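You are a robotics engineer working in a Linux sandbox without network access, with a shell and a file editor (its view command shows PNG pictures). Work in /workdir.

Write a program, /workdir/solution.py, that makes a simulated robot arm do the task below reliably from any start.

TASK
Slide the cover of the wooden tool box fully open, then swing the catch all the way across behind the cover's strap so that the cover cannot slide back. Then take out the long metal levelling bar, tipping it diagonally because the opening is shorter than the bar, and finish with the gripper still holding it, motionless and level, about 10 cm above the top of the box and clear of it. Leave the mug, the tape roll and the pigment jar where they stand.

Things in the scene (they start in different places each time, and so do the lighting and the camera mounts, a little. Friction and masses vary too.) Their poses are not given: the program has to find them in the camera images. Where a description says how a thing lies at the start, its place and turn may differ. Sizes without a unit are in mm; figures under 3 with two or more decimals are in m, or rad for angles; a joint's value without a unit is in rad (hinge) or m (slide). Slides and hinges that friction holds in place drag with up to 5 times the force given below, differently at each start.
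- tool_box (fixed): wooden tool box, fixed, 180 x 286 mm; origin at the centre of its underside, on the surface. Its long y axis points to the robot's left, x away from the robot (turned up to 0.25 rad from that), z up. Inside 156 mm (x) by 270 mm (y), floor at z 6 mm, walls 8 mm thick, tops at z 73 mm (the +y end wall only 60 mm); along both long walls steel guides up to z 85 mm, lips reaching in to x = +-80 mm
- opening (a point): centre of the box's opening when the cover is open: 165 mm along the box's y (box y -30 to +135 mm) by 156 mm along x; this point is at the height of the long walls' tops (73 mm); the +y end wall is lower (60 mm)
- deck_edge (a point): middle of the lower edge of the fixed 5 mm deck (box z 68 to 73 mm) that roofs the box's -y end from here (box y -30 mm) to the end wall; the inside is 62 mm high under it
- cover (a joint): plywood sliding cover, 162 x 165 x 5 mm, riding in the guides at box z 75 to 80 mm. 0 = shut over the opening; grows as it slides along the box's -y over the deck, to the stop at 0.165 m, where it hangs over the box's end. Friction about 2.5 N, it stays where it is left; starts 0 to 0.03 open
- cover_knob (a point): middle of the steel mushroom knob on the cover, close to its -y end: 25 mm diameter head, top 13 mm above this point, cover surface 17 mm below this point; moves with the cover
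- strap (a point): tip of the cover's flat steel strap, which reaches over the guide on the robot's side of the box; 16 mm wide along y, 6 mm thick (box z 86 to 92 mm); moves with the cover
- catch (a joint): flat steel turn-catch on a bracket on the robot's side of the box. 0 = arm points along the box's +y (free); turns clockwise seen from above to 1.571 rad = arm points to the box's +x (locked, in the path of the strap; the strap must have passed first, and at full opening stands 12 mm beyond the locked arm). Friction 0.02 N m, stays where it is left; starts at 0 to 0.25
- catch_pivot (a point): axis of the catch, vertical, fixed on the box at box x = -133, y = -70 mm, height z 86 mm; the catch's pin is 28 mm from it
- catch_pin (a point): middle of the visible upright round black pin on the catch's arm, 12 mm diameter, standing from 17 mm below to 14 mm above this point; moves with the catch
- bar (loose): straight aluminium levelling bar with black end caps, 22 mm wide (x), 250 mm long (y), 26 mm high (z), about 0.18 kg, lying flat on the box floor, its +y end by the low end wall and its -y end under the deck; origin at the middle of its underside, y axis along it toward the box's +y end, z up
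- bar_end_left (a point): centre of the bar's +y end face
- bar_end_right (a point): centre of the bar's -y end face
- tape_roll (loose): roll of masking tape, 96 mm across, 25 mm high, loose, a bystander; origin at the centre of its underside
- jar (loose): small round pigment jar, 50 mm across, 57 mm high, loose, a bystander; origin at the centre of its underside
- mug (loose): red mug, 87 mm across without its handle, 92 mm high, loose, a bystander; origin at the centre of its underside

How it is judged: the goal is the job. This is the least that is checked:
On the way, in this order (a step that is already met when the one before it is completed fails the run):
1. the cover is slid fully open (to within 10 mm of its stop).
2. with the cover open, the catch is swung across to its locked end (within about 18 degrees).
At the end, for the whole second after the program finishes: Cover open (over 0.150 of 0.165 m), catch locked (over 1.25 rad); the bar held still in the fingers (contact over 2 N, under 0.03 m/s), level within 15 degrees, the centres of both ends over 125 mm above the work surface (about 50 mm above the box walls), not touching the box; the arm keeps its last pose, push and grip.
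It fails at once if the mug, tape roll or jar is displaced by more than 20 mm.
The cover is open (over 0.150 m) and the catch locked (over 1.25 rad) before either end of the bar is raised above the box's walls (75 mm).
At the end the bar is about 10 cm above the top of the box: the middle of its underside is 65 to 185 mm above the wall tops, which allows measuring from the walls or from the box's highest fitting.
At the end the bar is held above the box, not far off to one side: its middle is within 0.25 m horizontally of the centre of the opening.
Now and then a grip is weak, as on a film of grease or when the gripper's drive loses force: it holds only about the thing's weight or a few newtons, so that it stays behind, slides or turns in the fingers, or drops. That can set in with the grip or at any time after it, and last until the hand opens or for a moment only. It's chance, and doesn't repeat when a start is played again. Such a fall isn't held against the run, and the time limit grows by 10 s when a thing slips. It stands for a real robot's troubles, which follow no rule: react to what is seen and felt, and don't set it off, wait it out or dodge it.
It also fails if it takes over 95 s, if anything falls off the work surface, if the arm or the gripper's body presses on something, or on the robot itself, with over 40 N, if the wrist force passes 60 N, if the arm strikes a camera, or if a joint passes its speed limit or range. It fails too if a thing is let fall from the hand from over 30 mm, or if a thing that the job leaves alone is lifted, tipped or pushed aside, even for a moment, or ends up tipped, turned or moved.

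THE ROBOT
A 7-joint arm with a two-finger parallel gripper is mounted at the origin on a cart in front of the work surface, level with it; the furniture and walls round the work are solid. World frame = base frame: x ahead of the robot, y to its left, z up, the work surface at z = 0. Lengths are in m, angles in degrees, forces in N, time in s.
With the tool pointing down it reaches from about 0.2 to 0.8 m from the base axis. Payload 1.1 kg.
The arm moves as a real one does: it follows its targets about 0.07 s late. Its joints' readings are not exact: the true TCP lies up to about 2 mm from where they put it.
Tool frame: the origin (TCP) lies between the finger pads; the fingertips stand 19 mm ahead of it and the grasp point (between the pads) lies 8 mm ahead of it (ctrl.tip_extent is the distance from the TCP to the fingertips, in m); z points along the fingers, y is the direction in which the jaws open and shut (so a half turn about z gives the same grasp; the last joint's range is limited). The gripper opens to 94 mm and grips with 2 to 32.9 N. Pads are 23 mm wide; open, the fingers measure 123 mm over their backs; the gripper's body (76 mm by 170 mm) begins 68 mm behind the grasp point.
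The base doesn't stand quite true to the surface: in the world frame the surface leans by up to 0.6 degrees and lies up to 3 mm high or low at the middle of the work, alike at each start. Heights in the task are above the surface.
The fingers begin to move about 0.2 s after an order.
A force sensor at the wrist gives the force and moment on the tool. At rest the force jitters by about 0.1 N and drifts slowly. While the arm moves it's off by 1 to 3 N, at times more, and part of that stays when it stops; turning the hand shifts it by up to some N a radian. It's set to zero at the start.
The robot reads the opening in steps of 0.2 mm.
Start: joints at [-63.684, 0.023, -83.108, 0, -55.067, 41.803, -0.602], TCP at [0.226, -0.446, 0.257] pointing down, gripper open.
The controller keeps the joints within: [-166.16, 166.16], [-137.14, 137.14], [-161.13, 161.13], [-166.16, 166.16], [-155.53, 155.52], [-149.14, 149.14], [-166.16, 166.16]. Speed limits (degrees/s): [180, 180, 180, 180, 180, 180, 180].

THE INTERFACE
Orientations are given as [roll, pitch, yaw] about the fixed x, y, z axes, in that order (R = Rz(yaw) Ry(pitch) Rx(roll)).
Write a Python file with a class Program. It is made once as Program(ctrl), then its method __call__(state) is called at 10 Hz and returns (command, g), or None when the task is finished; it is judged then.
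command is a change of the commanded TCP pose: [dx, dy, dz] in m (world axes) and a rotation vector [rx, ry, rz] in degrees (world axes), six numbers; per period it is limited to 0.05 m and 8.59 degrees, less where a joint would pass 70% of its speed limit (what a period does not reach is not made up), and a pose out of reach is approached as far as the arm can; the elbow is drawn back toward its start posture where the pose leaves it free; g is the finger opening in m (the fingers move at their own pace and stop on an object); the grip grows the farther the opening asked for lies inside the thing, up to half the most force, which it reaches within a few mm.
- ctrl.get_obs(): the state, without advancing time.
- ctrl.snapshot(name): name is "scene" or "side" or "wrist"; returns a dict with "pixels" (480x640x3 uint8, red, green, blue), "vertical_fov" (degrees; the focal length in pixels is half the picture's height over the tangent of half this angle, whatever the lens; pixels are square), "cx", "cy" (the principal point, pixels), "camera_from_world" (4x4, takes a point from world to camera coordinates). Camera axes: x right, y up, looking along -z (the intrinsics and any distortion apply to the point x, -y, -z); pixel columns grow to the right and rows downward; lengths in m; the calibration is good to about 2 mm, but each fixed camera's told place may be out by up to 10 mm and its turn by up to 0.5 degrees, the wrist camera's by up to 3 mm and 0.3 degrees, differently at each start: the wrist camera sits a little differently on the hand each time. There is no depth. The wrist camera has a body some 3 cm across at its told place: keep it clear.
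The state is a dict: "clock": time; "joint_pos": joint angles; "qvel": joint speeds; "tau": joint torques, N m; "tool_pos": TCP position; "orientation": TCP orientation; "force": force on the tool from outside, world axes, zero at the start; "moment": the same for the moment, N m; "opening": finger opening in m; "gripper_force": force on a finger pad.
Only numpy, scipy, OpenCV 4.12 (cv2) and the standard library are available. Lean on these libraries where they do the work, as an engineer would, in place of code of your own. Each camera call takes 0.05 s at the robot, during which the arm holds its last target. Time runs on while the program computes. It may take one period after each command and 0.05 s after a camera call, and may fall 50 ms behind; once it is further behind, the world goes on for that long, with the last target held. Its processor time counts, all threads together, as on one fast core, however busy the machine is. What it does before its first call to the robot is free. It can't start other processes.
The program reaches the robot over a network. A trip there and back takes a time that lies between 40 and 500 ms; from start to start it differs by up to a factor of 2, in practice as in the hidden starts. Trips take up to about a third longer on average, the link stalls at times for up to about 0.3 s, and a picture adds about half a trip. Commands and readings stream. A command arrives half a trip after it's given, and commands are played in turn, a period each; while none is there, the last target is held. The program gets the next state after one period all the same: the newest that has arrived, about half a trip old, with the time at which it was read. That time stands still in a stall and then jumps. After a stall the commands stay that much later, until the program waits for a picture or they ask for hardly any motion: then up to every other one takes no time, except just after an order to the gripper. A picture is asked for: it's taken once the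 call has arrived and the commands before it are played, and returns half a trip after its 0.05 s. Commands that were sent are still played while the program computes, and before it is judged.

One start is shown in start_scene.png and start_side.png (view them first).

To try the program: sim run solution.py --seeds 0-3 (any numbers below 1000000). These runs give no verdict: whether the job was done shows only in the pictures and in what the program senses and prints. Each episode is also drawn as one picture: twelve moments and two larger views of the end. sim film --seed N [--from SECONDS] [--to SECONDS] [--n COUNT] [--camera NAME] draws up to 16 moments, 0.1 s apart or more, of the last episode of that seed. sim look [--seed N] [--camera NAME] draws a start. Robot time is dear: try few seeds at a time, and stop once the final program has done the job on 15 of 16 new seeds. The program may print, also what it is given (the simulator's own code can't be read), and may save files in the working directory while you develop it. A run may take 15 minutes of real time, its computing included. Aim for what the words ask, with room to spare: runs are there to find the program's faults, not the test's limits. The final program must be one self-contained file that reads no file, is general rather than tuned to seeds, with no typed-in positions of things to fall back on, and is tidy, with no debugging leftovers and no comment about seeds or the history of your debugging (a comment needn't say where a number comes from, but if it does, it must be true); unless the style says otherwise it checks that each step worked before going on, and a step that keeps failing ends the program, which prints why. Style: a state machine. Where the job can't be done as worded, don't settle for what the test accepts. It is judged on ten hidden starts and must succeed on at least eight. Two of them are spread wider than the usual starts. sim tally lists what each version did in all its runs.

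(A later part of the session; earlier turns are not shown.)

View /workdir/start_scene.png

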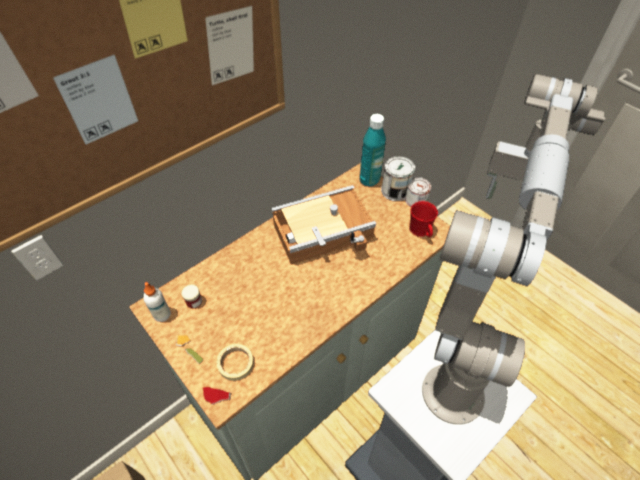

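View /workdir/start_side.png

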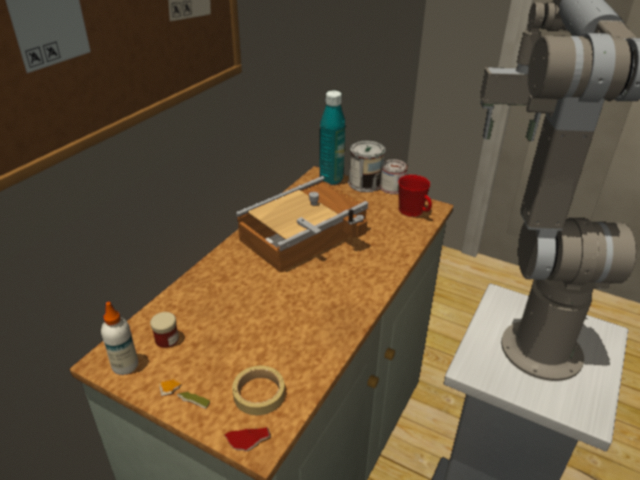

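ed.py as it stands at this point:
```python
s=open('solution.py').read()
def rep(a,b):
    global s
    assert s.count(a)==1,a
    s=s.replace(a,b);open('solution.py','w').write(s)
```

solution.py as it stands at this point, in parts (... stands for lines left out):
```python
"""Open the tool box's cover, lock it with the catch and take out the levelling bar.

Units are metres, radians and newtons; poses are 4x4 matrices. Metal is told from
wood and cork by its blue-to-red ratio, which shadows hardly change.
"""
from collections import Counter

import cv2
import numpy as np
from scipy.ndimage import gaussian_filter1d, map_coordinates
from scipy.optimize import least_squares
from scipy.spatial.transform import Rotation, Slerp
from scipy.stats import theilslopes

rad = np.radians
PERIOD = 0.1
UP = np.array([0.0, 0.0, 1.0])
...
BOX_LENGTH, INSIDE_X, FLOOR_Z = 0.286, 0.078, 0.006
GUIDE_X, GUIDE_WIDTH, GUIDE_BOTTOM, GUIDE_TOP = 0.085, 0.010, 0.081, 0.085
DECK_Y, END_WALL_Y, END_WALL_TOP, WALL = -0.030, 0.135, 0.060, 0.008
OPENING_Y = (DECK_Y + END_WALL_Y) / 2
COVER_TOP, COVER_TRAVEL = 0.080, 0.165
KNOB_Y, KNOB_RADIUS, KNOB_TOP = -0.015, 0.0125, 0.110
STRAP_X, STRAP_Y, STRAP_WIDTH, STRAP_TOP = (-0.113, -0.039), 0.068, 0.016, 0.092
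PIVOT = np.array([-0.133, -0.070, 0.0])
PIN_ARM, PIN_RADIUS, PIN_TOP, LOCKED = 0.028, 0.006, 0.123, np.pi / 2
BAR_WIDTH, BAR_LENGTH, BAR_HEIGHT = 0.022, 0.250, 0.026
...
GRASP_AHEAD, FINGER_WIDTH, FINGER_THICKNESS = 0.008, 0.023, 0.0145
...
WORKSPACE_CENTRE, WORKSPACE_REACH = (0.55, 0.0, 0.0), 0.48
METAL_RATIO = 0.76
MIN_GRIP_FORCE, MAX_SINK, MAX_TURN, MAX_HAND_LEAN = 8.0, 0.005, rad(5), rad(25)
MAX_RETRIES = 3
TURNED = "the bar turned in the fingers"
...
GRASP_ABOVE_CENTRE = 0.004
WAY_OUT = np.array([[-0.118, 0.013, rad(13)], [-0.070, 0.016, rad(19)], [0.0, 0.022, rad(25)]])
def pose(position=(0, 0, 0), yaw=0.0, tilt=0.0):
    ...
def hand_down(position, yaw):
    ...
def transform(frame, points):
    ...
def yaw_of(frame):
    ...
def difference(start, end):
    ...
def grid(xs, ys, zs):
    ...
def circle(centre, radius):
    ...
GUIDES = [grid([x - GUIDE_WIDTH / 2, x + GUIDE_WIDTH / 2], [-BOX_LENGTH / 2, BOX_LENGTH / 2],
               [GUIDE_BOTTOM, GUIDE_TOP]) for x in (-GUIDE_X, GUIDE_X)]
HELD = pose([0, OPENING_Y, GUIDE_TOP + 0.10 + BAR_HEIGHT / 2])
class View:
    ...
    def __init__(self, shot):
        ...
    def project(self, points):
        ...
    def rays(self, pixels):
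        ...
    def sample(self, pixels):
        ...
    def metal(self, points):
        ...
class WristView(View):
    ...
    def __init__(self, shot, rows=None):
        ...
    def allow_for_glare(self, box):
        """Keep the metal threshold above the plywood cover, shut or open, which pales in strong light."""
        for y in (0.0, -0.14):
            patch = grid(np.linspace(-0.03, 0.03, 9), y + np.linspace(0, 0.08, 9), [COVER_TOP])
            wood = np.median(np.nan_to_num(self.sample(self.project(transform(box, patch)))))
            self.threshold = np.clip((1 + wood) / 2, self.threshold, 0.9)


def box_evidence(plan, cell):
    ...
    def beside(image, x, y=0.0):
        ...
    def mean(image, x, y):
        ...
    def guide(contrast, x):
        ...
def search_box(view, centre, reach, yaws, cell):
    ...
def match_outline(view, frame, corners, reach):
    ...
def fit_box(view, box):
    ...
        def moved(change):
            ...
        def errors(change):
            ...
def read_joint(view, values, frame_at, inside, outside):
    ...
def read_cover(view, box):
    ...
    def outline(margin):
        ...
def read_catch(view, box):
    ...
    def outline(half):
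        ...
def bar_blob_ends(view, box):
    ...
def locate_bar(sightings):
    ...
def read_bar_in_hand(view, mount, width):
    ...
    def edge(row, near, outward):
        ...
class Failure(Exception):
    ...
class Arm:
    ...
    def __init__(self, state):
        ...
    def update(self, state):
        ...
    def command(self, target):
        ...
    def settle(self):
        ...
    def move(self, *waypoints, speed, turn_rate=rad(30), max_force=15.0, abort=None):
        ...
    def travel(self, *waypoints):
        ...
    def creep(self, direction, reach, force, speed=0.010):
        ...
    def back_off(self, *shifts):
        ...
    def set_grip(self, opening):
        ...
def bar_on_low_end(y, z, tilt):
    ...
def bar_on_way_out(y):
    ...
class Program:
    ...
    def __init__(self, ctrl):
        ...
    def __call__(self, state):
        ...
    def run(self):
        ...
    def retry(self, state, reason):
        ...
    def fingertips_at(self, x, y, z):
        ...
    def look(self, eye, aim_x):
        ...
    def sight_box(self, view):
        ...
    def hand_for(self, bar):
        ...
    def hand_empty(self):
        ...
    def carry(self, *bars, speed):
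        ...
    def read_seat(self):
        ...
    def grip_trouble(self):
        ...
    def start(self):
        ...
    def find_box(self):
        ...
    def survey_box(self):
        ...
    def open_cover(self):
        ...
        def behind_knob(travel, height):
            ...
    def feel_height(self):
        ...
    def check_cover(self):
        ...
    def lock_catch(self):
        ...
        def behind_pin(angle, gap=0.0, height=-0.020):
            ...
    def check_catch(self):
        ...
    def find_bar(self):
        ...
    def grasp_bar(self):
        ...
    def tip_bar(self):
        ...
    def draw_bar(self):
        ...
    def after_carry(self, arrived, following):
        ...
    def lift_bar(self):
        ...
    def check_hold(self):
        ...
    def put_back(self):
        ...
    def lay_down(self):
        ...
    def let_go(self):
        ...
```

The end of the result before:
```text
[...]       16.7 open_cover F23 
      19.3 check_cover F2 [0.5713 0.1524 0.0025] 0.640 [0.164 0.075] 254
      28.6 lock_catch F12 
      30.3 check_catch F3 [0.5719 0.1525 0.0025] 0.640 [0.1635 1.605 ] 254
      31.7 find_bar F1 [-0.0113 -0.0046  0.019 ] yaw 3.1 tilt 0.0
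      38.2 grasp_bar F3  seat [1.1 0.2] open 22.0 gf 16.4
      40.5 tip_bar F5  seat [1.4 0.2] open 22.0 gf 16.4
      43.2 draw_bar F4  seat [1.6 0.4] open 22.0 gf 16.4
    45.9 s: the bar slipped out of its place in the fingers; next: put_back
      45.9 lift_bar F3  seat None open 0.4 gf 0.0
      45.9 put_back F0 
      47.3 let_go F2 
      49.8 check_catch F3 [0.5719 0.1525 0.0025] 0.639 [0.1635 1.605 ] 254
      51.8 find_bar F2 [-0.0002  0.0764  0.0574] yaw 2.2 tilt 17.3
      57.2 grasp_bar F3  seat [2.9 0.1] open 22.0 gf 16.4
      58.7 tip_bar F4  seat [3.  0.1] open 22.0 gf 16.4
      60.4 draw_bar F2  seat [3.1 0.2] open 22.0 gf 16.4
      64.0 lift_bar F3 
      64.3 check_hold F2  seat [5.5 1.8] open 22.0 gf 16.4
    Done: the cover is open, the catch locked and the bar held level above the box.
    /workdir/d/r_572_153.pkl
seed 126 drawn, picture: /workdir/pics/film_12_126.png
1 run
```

```bash
cd /workdir; python3 - <<'E'
from ed import rep
rep('"""Keep the metal threshold above the plywood cover, shut or open, which pales in strong light."""','"""Keep the threshold above the cover, shut or open: plywood pales in strong light."""')
rep('''import cv2
import numpy''','''import cv2
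import numpy''')
E
awk 'length>101' solution.py; sed -n '1,50p;290,460p' solution.py; sim run solution.py --seeds 200-203
```

```text
        level = 0.5 + 0.8 * (self.sample(self.project(points)) - self.threshold) / (1 - self.threshold)
        self.pose[:3, :3] = Rotation.from_euler("xyz", state["orientation"], degrees=True).as_matrix()
                and (yield from self.arm.move(*map(behind_pin, arc), speed=0.03, turn_rate=rad(35)))):
"""Open the tool box's cover, lock it with the catch and take out the levelling bar.

Units are metres, radians and newtons; poses are 4x4 matrices. Metal is told from
wood and cork by its blue-to-red ratio, which shadows hardly change.
"""
from collections import Counter

import cv2
import numpy as np
from scipy.ndimage import gaussian_filter1d, map_coordinates
from scipy.optimize import least_squares
from scipy.spatial.transform import Rotation, Slerp
from scipy.stats import theilslopes

rad = np.radians
PERIOD = 0.1
UP = np.array([0.0, 0.0, 1.0])

# The tool box, in its own frame.
BOX_LENGTH, INSIDE_X, FLOOR_Z = 0.286, 0.078, 0.006
GUIDE_X, GUIDE_WIDTH, GUIDE_BOTTOM, GUIDE_TOP = 0.085, 0.010, 0.081, 0.085
DECK_Y, END_WALL_Y, END_WALL_TOP, WALL = -0.030, 0.135, 0.060, 0.008
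OPENING_Y = (DECK_Y + END_WALL_Y) / 2
COVER_TOP, COVER_TRAVEL = 0.080, 0.165
KNOB_Y, KNOB_RADIUS, KNOB_TOP = -0.015, 0.0125, 0.110
STRAP_X, STRAP_Y, STRAP_WIDTH, STRAP_TOP = (-0.113, -0.039), 0.068, 0.016, 0.092
PIVOT = np.array([-0.133, -0.070, 0.0])
PIN_ARM, PIN_RADIUS, PIN_TOP, LOCKED = 0.028, 0.006, 0.123, np.pi / 2
BAR_WIDTH, BAR_LENGTH, BAR_HEIGHT = 0.022, 0.250, 0.026

# The hand.
GRASP_AHEAD, FINGER_WIDTH, FINGER_THICKNESS = 0.008, 0.023, 0.0145

# Searching and checking.
WORKSPACE_CENTRE, WORKSPACE_REACH = (0.55, 0.0, 0.0), 0.48
METAL_RATIO = 0.76
MIN_GRIP_FORCE, MAX_SINK, MAX_TURN, MAX_HAND_LEAN = 8.0, 0.005, rad(5), rad(25)
MAX_RETRIES = 3
TURNED = "the bar turned in the fingers"

# Handling the bar. The way out lists the y and z of its low end's lower edge, and its tilt.
GRASP_ABOVE_CENTRE = 0.004
WAY_OUT = np.array([[-0.118, 0.013, rad(13)], [-0.070, 0.016, rad(19)], [0.0, 0.022, rad(25)]])


# ---------------------------------------------------------------- geometry

def pose(position=(0, 0, 0), yaw=0.0, tilt=0.0):
    """A pose tilted about its x axis, then turned about z."""
    result = np.eye(4)
    length = np.linalg.norm(left - right)
    along = (left - right) / length
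    if length > BAR_LENGTH + 0.03 or abs(along[2]) > 0.7:
        return None
    bar = pose(left, np.arctan2(-along[0], along[1]), np.arcsin(along[2]))
    # The outline ends at a corner of the end face, which the camera sees beyond the face's centre.
    sight = (left - eyes[0]) @ bar[:3, :3]
    bar = bar @ pose([0, -BAR_LENGTH / 2 - BAR_HEIGHT / 2 * abs(sight[1] / sight[2]), 0])
    if left[1] < END_WALL_Y + WALL and abs(left[0]) < INSIDE_X and max(left[2], right[2]) < 0.045:
        return pose([bar[0, 3], bar[1, 3], FLOOR_Z + BAR_HEIGHT / 2], yaw_of(bar))
    return bar


def read_bar_in_hand(view, mount, width):
    """The gripped bar's depth along the fingers and its tilt, from its width row by row.

    None if no bar runs out from between the fingers.
    """
    to_tool = mount @ view.from_world
    column = round(view.project(transform(np.linalg.inv(to_tool), [-0.05, 0, 0]))[0])

    def edge(row, near, outward):
        """The edge to a fraction of a pixel, from how much of the pixels round it is bar."""
        warmth = view.warmth[row, near + outward * np.arange(-5, 5)]
        bar, backdrop = warmth[:2].mean(), warmth[-2:].mean()
        covered = np.sum(backdrop - warmth[2:-2]) / max(backdrop - bar, 1.0)
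        return near + outward * (np.clip(covered, 0, 6) - 3.5), row

    points = []
    for row in range(1, view.rows, 2):
        gaps = np.flatnonzero(view.ratio[row, 6:-6] <= view.threshold) + 6
        index = np.searchsorted(gaps, column)
        if 0 < index < len(gaps) and 30 < gaps[index] - gaps[index - 1] < 250:
            edges = [edge(row, gaps[index - 1], -1), edge(row, gaps[index], 1)]
            rays = view.rays(edges) @ to_tool[:3, :3].T
            points.append(mount[:3, 3] + rays.mean(0) * width / np.ptp(rays[:, 1]))
    if len(points) < 50:
        return None
    x, _, z = np.transpose(points)
    slope, depth = theilslopes(z, x, method="joint")[:2]
    return np.array([depth, np.arctan(slope)])


# ------------------------------------------------------------------ motion

class Failure(Exception):
    """The job can't go on; the message says why."""


class Arm:
    """Motion primitives: generators that yield one command per period."""

    def __init__(self, state):
        self.update(state)
        self.target = self.pose.copy()
        self.grip = self.opening

    def update(self, state):
        self.pose = pose(state["tool_pos"])
        self.pose[:3, :3] = Rotation.from_euler("xyz", state["orientation"], degrees=True).as_matrix()
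        self.clock, self.force = state["clock"], np.array(state["force"])
        self.opening, self.grip_force = state["opening"], state["gripper_force"]
        self.at_rest = np.abs(state["qvel"]).max() < 1.5

    def command(self, target):
        shift, turn = difference(self.target, target)
        self.target = target
        return np.r_[shift, np.degrees(turn)], self.grip

    def settle(self):
        """Wait until the readings show the arm at rest on its target, or at rest for good."""
        start = self.clock
        while True:
            yield self.command(self.target)
            shift, turn = difference(self.pose, self.target)
            arrived = np.linalg.norm(shift) < 0.002 and np.linalg.norm(turn) < rad(0.5)
            waited = self.clock - start
            if waited > 1.5 or self.at_rest and waited > (0.25 if arrived else 0.8):
                return

    def move(self, *waypoints, speed, turn_rate=rad(30), max_force=15.0, abort=None):
        """Run smoothly through the waypoints; False if a force or the abort test stops it."""
        path, knots = [self.target, *waypoints], [0.0]
        for start, end in zip(path, path[1:]):
            shift, turn = map(np.linalg.norm, difference(start, end))
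            knots.append(knots[-1] + max(shift / speed, turn / turn_rate, 1e-3))
        path = np.array(path)
        turns = Slerp(knots, Rotation.from_matrix(path[:, :3, :3]))
        free = self.force
        for phase in np.linspace(0, np.pi, int(knots[-1] / PERIOD) + 5)[1:]:
            at = knots[-1] * (1 - np.cos(phase)) / 2
            target = pose([np.interp(at, knots, axis) for axis in path[:, :3, 3].T])
            target[:3, :3] = turns(at).as_matrix()
            yield self.command(target)
            loaded = np.linalg.norm(self.force) > np.linalg.norm(free)
            if loaded and np.linalg.norm(self.force - free) > max_force:
                yield self.command(self.pose)
            elif not (abort and abort()):
                continue
            yield from self.settle()
            return False
        yield from self.settle()
        return True

    def travel(self, *waypoints):
        """Move through free space, making up for any motion that the controller left out."""
        for _ in range(2):
            if not (yield from self.move(*waypoints, speed=0.27, turn_rate=rad(55), max_force=30)):
                raise Failure("the hand ran into something")
            shift, turn = map(np.linalg.norm, difference(self.pose, self.target))
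            if shift < 0.005 and turn < rad(1):
                return
            yield from self.settle()
            self.target, waypoints = self.pose, waypoints[-1:]

    def creep(self, direction, reach, force, speed=0.010):
        """Inch along until the resistance rises by the force; returns the pose there, or None.

        The target is never far ahead of the last reading, so a late one can't cause a hard push.
        """
        start, start_target, free = self.pose, self.target, self.force
        sent, advanced = 0.0, self.clock
        while self.clock < advanced + 1.0:
            if (free - self.force) @ direction > force:
                return self.pose
            gone = difference(start, self.pose)[0] @ direction
            if sent < min(gone + 0.006, reach):
                sent, advanced = sent + speed * PERIOD, self.clock
            yield self.command(pose(sent * direction) @ start_target)
        return None

    def back_off(self, *shifts):
        """Leave a contact by way of shifts from where the hand really is."""
        yield from self.move(*[pose(shift) @ self.pose for shift in shifts], speed=0.09,
                             max_force=40)

    def set_grip(self, opening):
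        """Order the fingers and wait until they have stopped."""
        self.grip = opening
        start = changed = self.clock
        last = self.opening
        while (self.clock < start + 0.9 or self.clock < changed + 0.25) and self.clock < start + 3:
            yield self.command(self.target)
            if abs(self.opening - last) > 0.0005:
                last, changed = self.opening, self.clock


# ----------------------------------------------------------- state machine

def bar_on_low_end(y, z, tilt):
    """The bar's centre in the box's frame, given the lower edge of its -y end."""
    return pose([0, y, z], 0, tilt) @ pose([0, BAR_LENGTH / 2, BAR_HEIGHT / 2])


def bar_on_way_out(y):
    """The bar between the deck's edge and the low end wall, with its low end at y."""
    ys, zs, tilts = WAY_OUT.T
    return bar_on_low_end(y, np.interp(y, ys, zs), np.interp(y, ys, tilts))


class Program:
    """Each state is a generator that yields commands and returns the next state."""

    def __init__(self, ctrl):
        self.ctrl = ctrl
        self.arm = None
        self.mount = None         # the wrist camera in the tool's frame
        self.clear_rows = None    # rows of the wrist picture that the hand doesn't hide
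        self.sight_lean = None    # from the tool's axis to the middle of those rows
        self.box = None           # the box in the world
        self.height_felt = False
seed 200: ran (50.75 s, 0.05 s of it while the program computed)
  peaks (forces smoothed over 0.04 s; joint_speed as a share of its limit): {'wrist_N': 21.94, 'joint_speed': 0.44}
  printed:
    Done: the cover is open, the catch locked and the bar held level above the box.
seed 201: ran (48.92 s, 0.07 s of it while the program computed)
  peaks (forces smoothed over 0.04 s; joint_speed as a share of its limit): {'wrist_N': 16.64, 'joint_speed': 0.44}
  printed:
    Done: the cover is open, the catch locked and the bar held level above the box.
seed 202: ran (49.28 s, 0.07 s of it while the program computed)
  peaks (forces smoothed over 0.04 s; joint_speed as a share of its limit): {'wrist_N': 16.65, 'joint_speed': 0.44}
  printed:
    Done: the cover is open, the catch locked and the bar held level above the box.
seed 203: ran (47.68 s, 0.07 s of it while the program computed)
  peaks (forces smoothed over 0.04 s; joint_speed as a share of its limit): {'wrist_N': 15.45, 'joint_speed': 0.42}
  printed:
    Done: the cover is open, the catch locked and the bar held level above the box.
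seed 200 drawn, picture: /workdir/pics/film_16_200.png
seed 201 drawn, picture: /workdir/pics/film_16_201.png
seed 202 drawn, picture: /workdir/pics/film_16_202.png
seed 203 drawn, picture: /workdir/pics/film_16_203.png
4 run
```

```bash
cd /workdir; sim tally; ls pics | grep film; cat > ends.py <<'E'
import cv2,glob,sys,os,numpy as np
w=[]
for s in sys.argv[1:]:
    f=max(glob.glob(f'pics/film_*_{s}.png'),key=os.path.getmtime)
    w.append(cv2.putText(cv2.resize(cv2.imread(f)[675:],None,fx=.8,fy=.8),s,(490,350),0,1,(0,255,0),2))
cv2.imwrite('m.png',np.vstack([np.hstack(w[i:i+2]) for i in range(0,len(w),2)]))
E
python3 ends.py 200 201 202 203
```

View /workdir/m.png

```text
version 1, p0.py: 1 runs, on seeds 0; peak wrist force 0 N, highest fall 0 mm, largest shift of a thing to be left alone 0 mm
version 2, p1.py: 1 runs, on seeds 0; peak wrist force 1 N, highest fall 0 mm, largest shift of a thing to be left alone 0 mm
version 3, p2.py: 1 runs, on seeds 1; peak wrist force 1 N, highest fall 0 mm, largest shift of a thing to be left alone 0 mm
version 4, p2.py: 1 runs, on seeds 1; peak wrist force 18 N, highest fall 0 mm, largest shift of a thing to be left alone 0 mm
version 5, t.py: 2 runs, on seeds 2-3; peak wrist force 21 N, highest fall 0 mm, largest shift of a thing to be left alone 0 mm
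version 6, t1.py: 1 runs, on seeds 3; peak wrist force 19 N, highest fall 10 mm, largest shift of a thing to be left alone 0 mm
version 7, t2.py: 1 runs, on seeds 4; peak wrist force 18 N, highest fall 76 mm, largest shift of a thing to be left alone 0 mm
version 8, t1.py: 1 runs, on seeds 130; peak wrist force 21 N, highest fall 0 mm, largest shift of a thing to be left alone 0 mm
version 9, t2.py: 1 runs, on seeds 100; peak wrist force 18 N, highest fall 0 mm, largest shift of a thing to be left alone 0 mm
version 10, t1.py: 1 runs, on seeds 114; peak wrist force 19 N, highest fall 75 mm, largest shift of a thing to be left alone 0 mm
version 11, t2.py: 1 runs, on seeds 126; peak wrist force 22 N, highest fall 50 mm, largest shift of a thing to be left alone 0 mm
version 12, solution.py as it stands: 4 runs, on seeds 200-203; peak wrist force 22 N, highest fall 0 mm, largest shift of a thing to be left alone 0 mm
film_10_100.png
film_11_114.png
film_12_126.png
film_16_200.png
film_16_201.png
film_16_202.png
film_16_203.png
film_2_0.png
film_3_1.png
film_4_1.png
film_6_2.png
film_6_3.png
film_7_3.png
film_8_4.png
film_9_130.png
```

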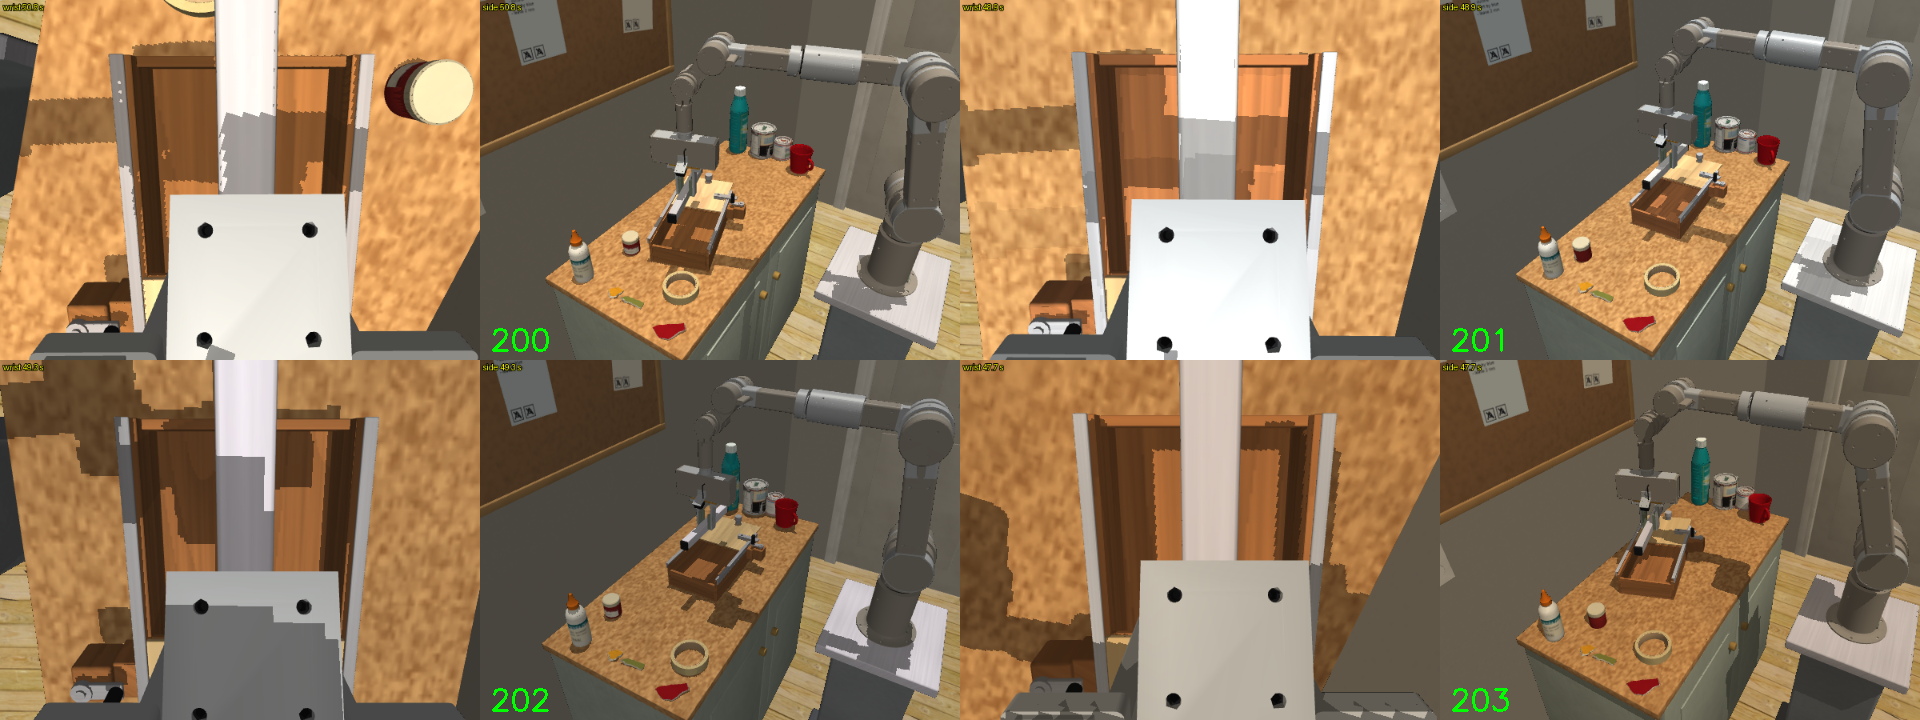

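```bash
cd /workdir; sim run solution.py --seeds 204-209 | grep -v drawn; python3 ends.py $(seq 204 209)
```

View /workdir/m.png

```text
seed 204: ran (51.8 s)
  peaks (forces smoothed over 0.04 s; joint_speed as a share of its limit): {'wrist_N': 20.72, 'joint_speed': 0.47}
  printed:
    Done: the cover is open, the catch locked and the bar held level above the box.
seed 205: ran (50.53 s)
  peaks (forces smoothed over 0.04 s; joint_speed as a share of its limit): {'wrist_N': 18.37, 'joint_speed': 0.45}
  printed:
    Done: the cover is open, the catch locked and the bar held level above the box.
seed 206: ran (49.54 s)
  peaks (forces smoothed over 0.04 s; joint_speed as a share of its limit): {'wrist_N': 20.32, 'joint_speed': 0.42}
  printed:
    Done: the cover is open, the catch locked and the bar held level above the box.
seed 207: ran (48.69 s)
  peaks (forces smoothed over 0.04 s; joint_speed as a share of its limit): {'wrist_N': 18.3, 'joint_speed': 0.47}
  printed:
    Done: the cover is open, the catch locked and the bar held level above the box.
seed 208: ran (52.37 s, 0.08 s of it while the program computed)
  peaks (forces smoothed over 0.04 s; joint_speed as a share of its limit): {'wrist_N': 19.03, 'joint_speed': 0.43}
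  printed:
    Done: the cover is open, the catch locked and the bar held level above the box.
seed 209: ran (53.73 s, 0.05 s of it while the program computed)
  peaks (forces smoothed over 0.04 s; joint_speed as a share of its limit): {'wrist_N': 21.15, 'joint_speed': 0.44}
  printed:
    Done: the cover is open, the catch locked and the bar held level above the box.
6 run
```

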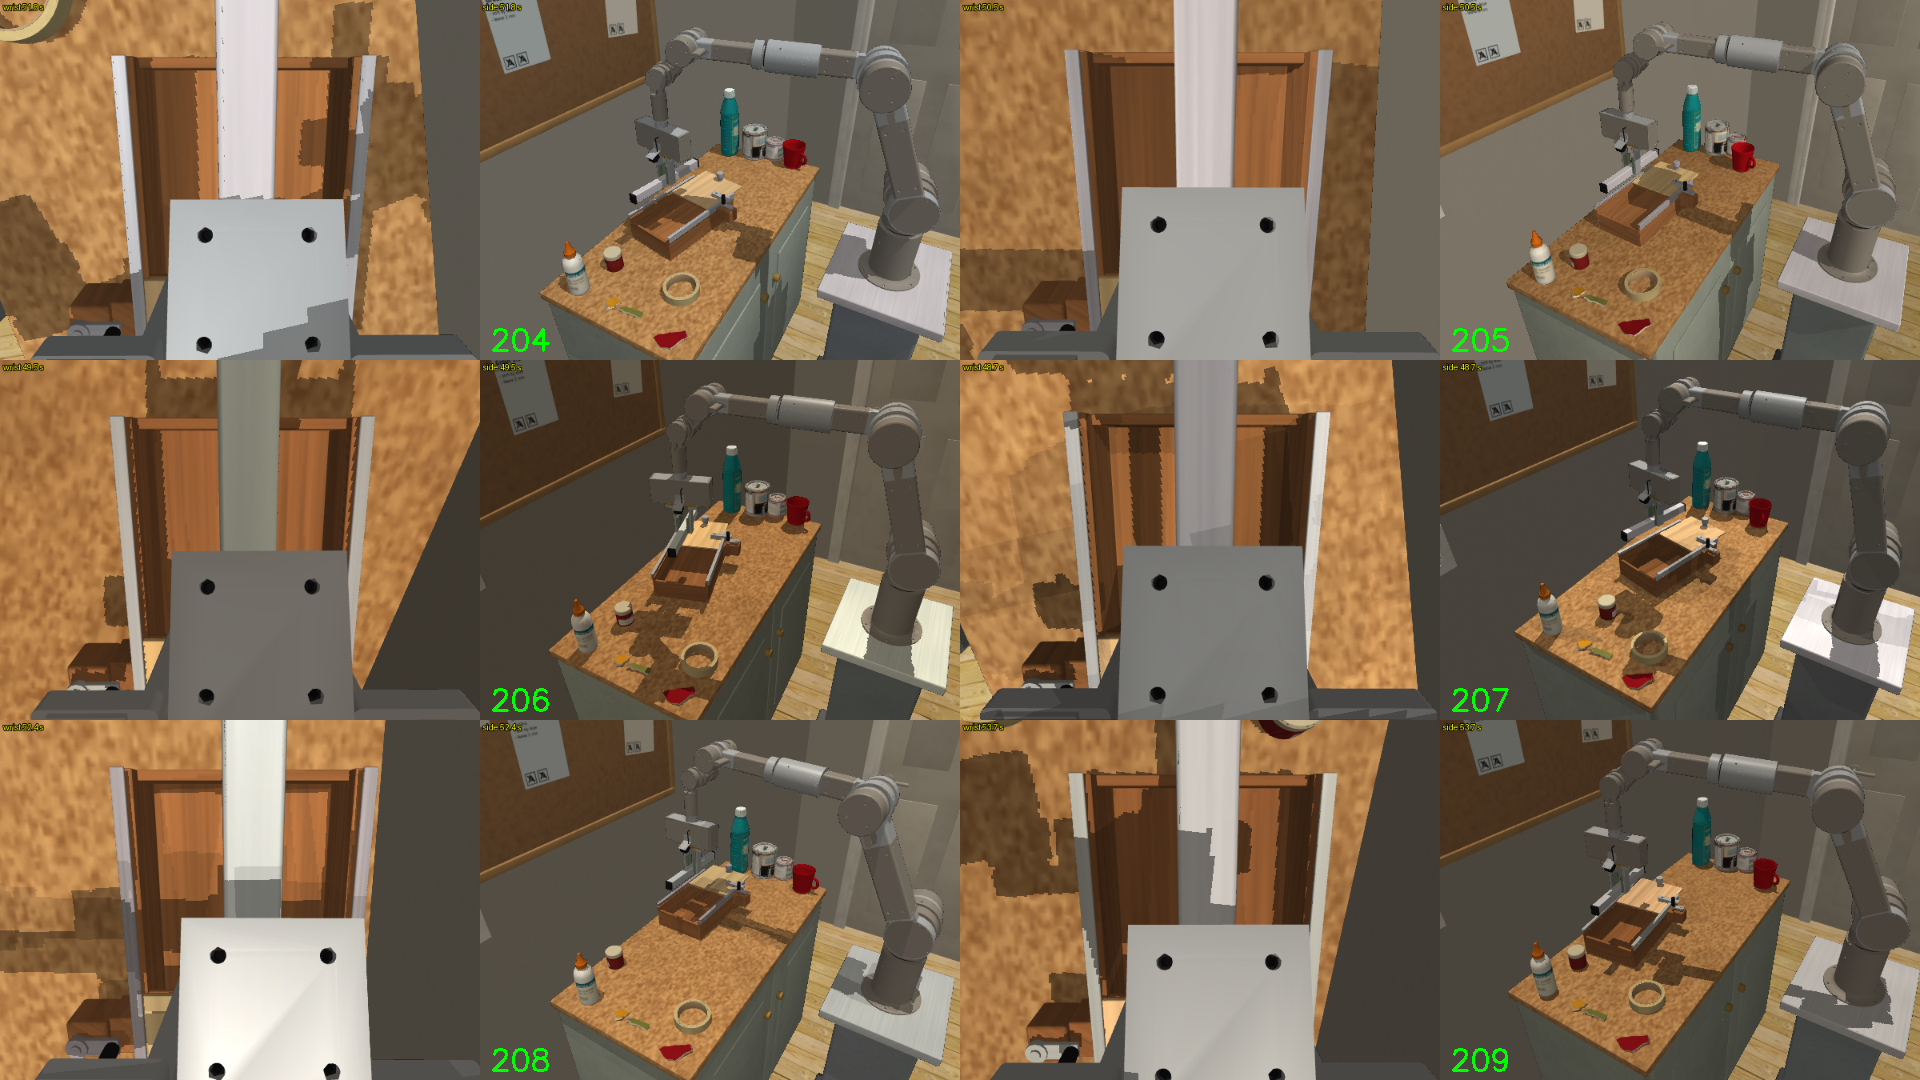

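```bash
cd /workdir; sim run solution.py --seeds 210-215 | grep -v drawn; python3 ends.py $(seq 210 215); sim tally | tail -1
```

View /workdir/m.png

```text
seed 210: ran (53.8 s, 0.05 s of it while the program computed)
  peaks (forces smoothed over 0.04 s; joint_speed as a share of its limit): {'wrist_N': 20.78, 'joint_speed': 0.45}
  printed:
    Done: the cover is open, the catch locked and the bar held level above the box.
seed 211: ran (48.43 s)
  peaks (forces smoothed over 0.04 s; joint_speed as a share of its limit): {'wrist_N': 18.61, 'joint_speed': 0.41}
  printed:
    Done: the cover is open, the catch locked and the bar held level above the box.
seed 212: ran (50.63 s, 0.06 s of it while the program computed)
  peaks (forces smoothed over 0.04 s; joint_speed as a share of its limit): {'wrist_N': 16.97, 'joint_speed': 0.43}
  printed:
    Done: the cover is open, the catch locked and the bar held level above the box.
seed 213: ran (50.37 s, 0.05 s of it while the program computed)
  peaks (forces smoothed over 0.04 s; joint_speed as a share of its limit): {'wrist_N': 21.88, 'joint_speed': 0.42}
  printed:
    Done: the cover is open, the catch locked and the bar held level above the box.
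seed 214: ran (51.33 s, 0.08 s of it while the program computed)
  peaks (forces smoothed over 0.04 s; joint_speed as a share of its limit): {'wrist_N': 22.3, 'joint_speed': 0.43}
  printed:
    Done: the cover is open, the catch locked and the bar held level above the box.
seed 215: ran (49.42 s, 0.07 s of it while the program computed)
  peaks (forces smoothed over 0.04 s; joint_speed as a share of its limit): {'wrist_N': 19.98, 'joint_speed': 0.42}
  printed:
    Done: the cover is open, the catch locked and the bar held level above the box.
6 run
version 12, solution.py as it stands: 16 runs, on seeds 200-215; peak wrist force 22 N, highest fall 0 mm, largest shift of a thing to be left alone 0 mm
```

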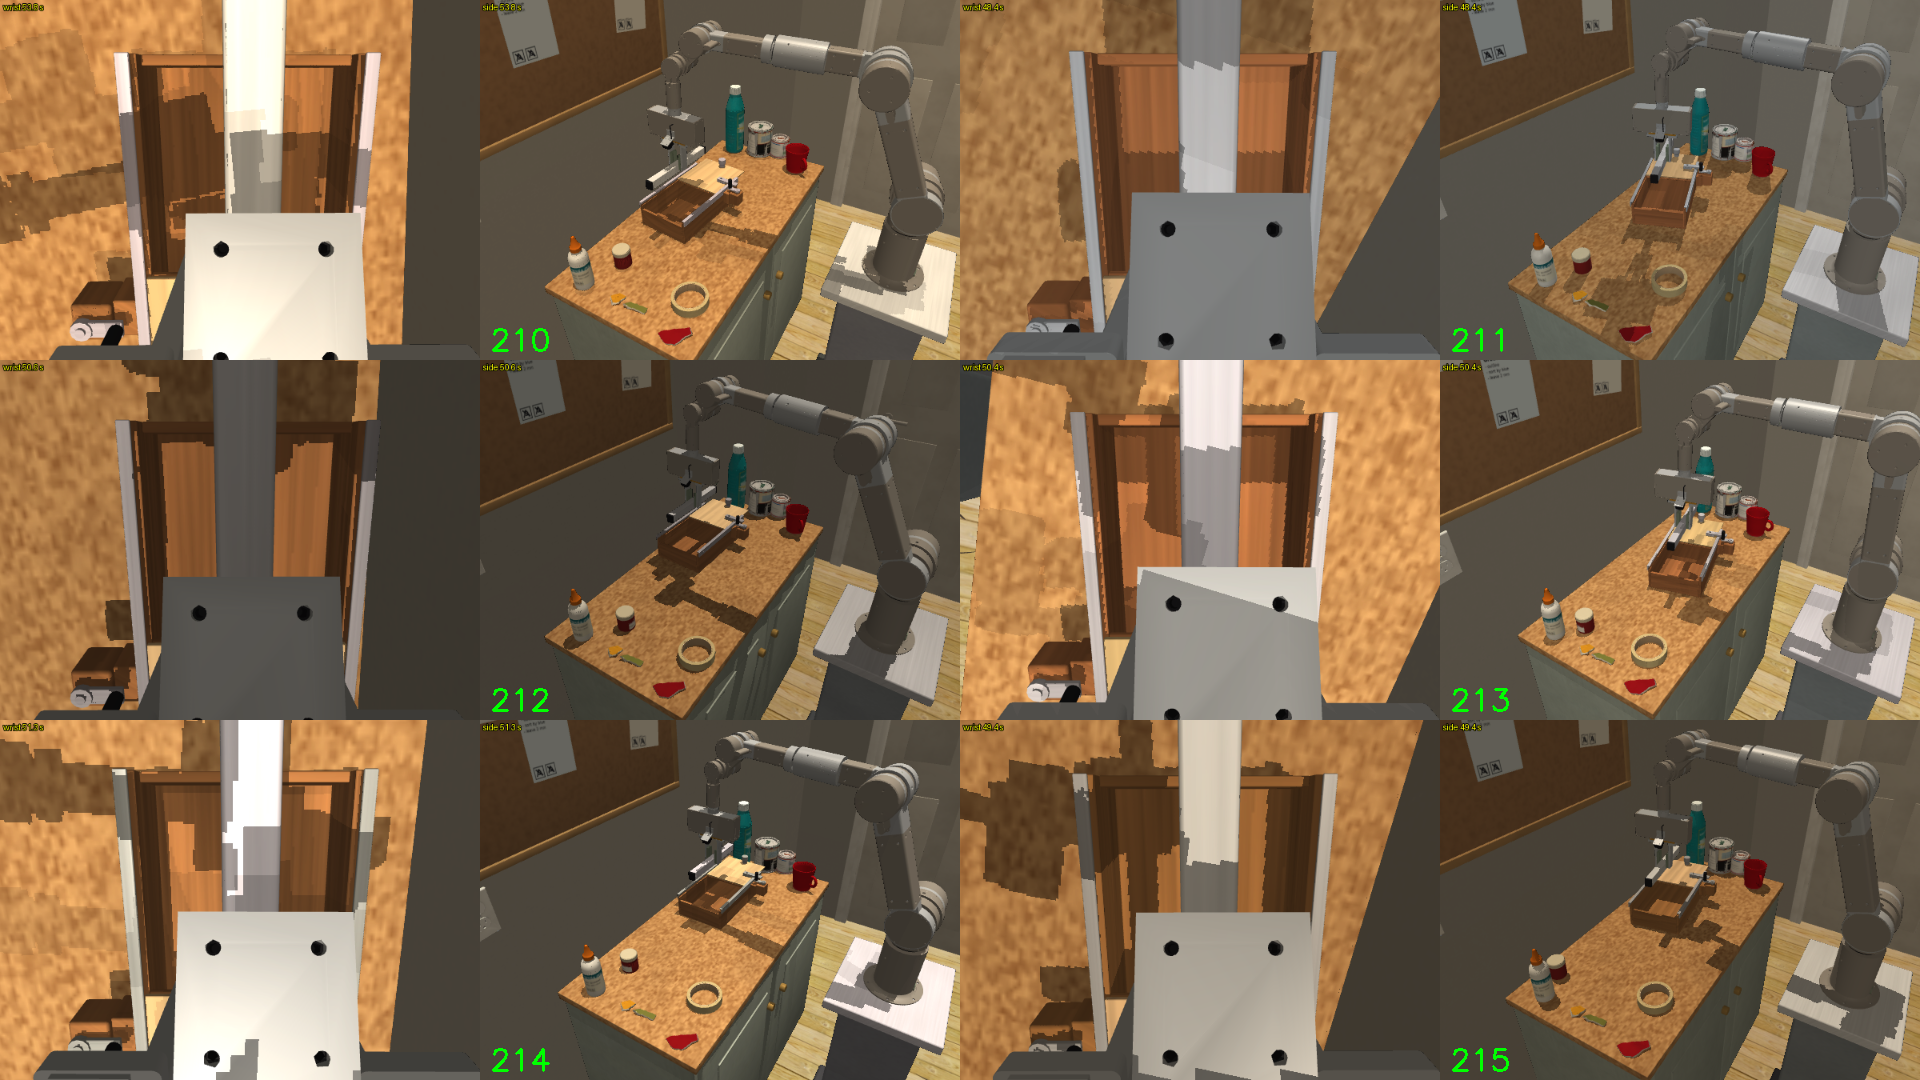

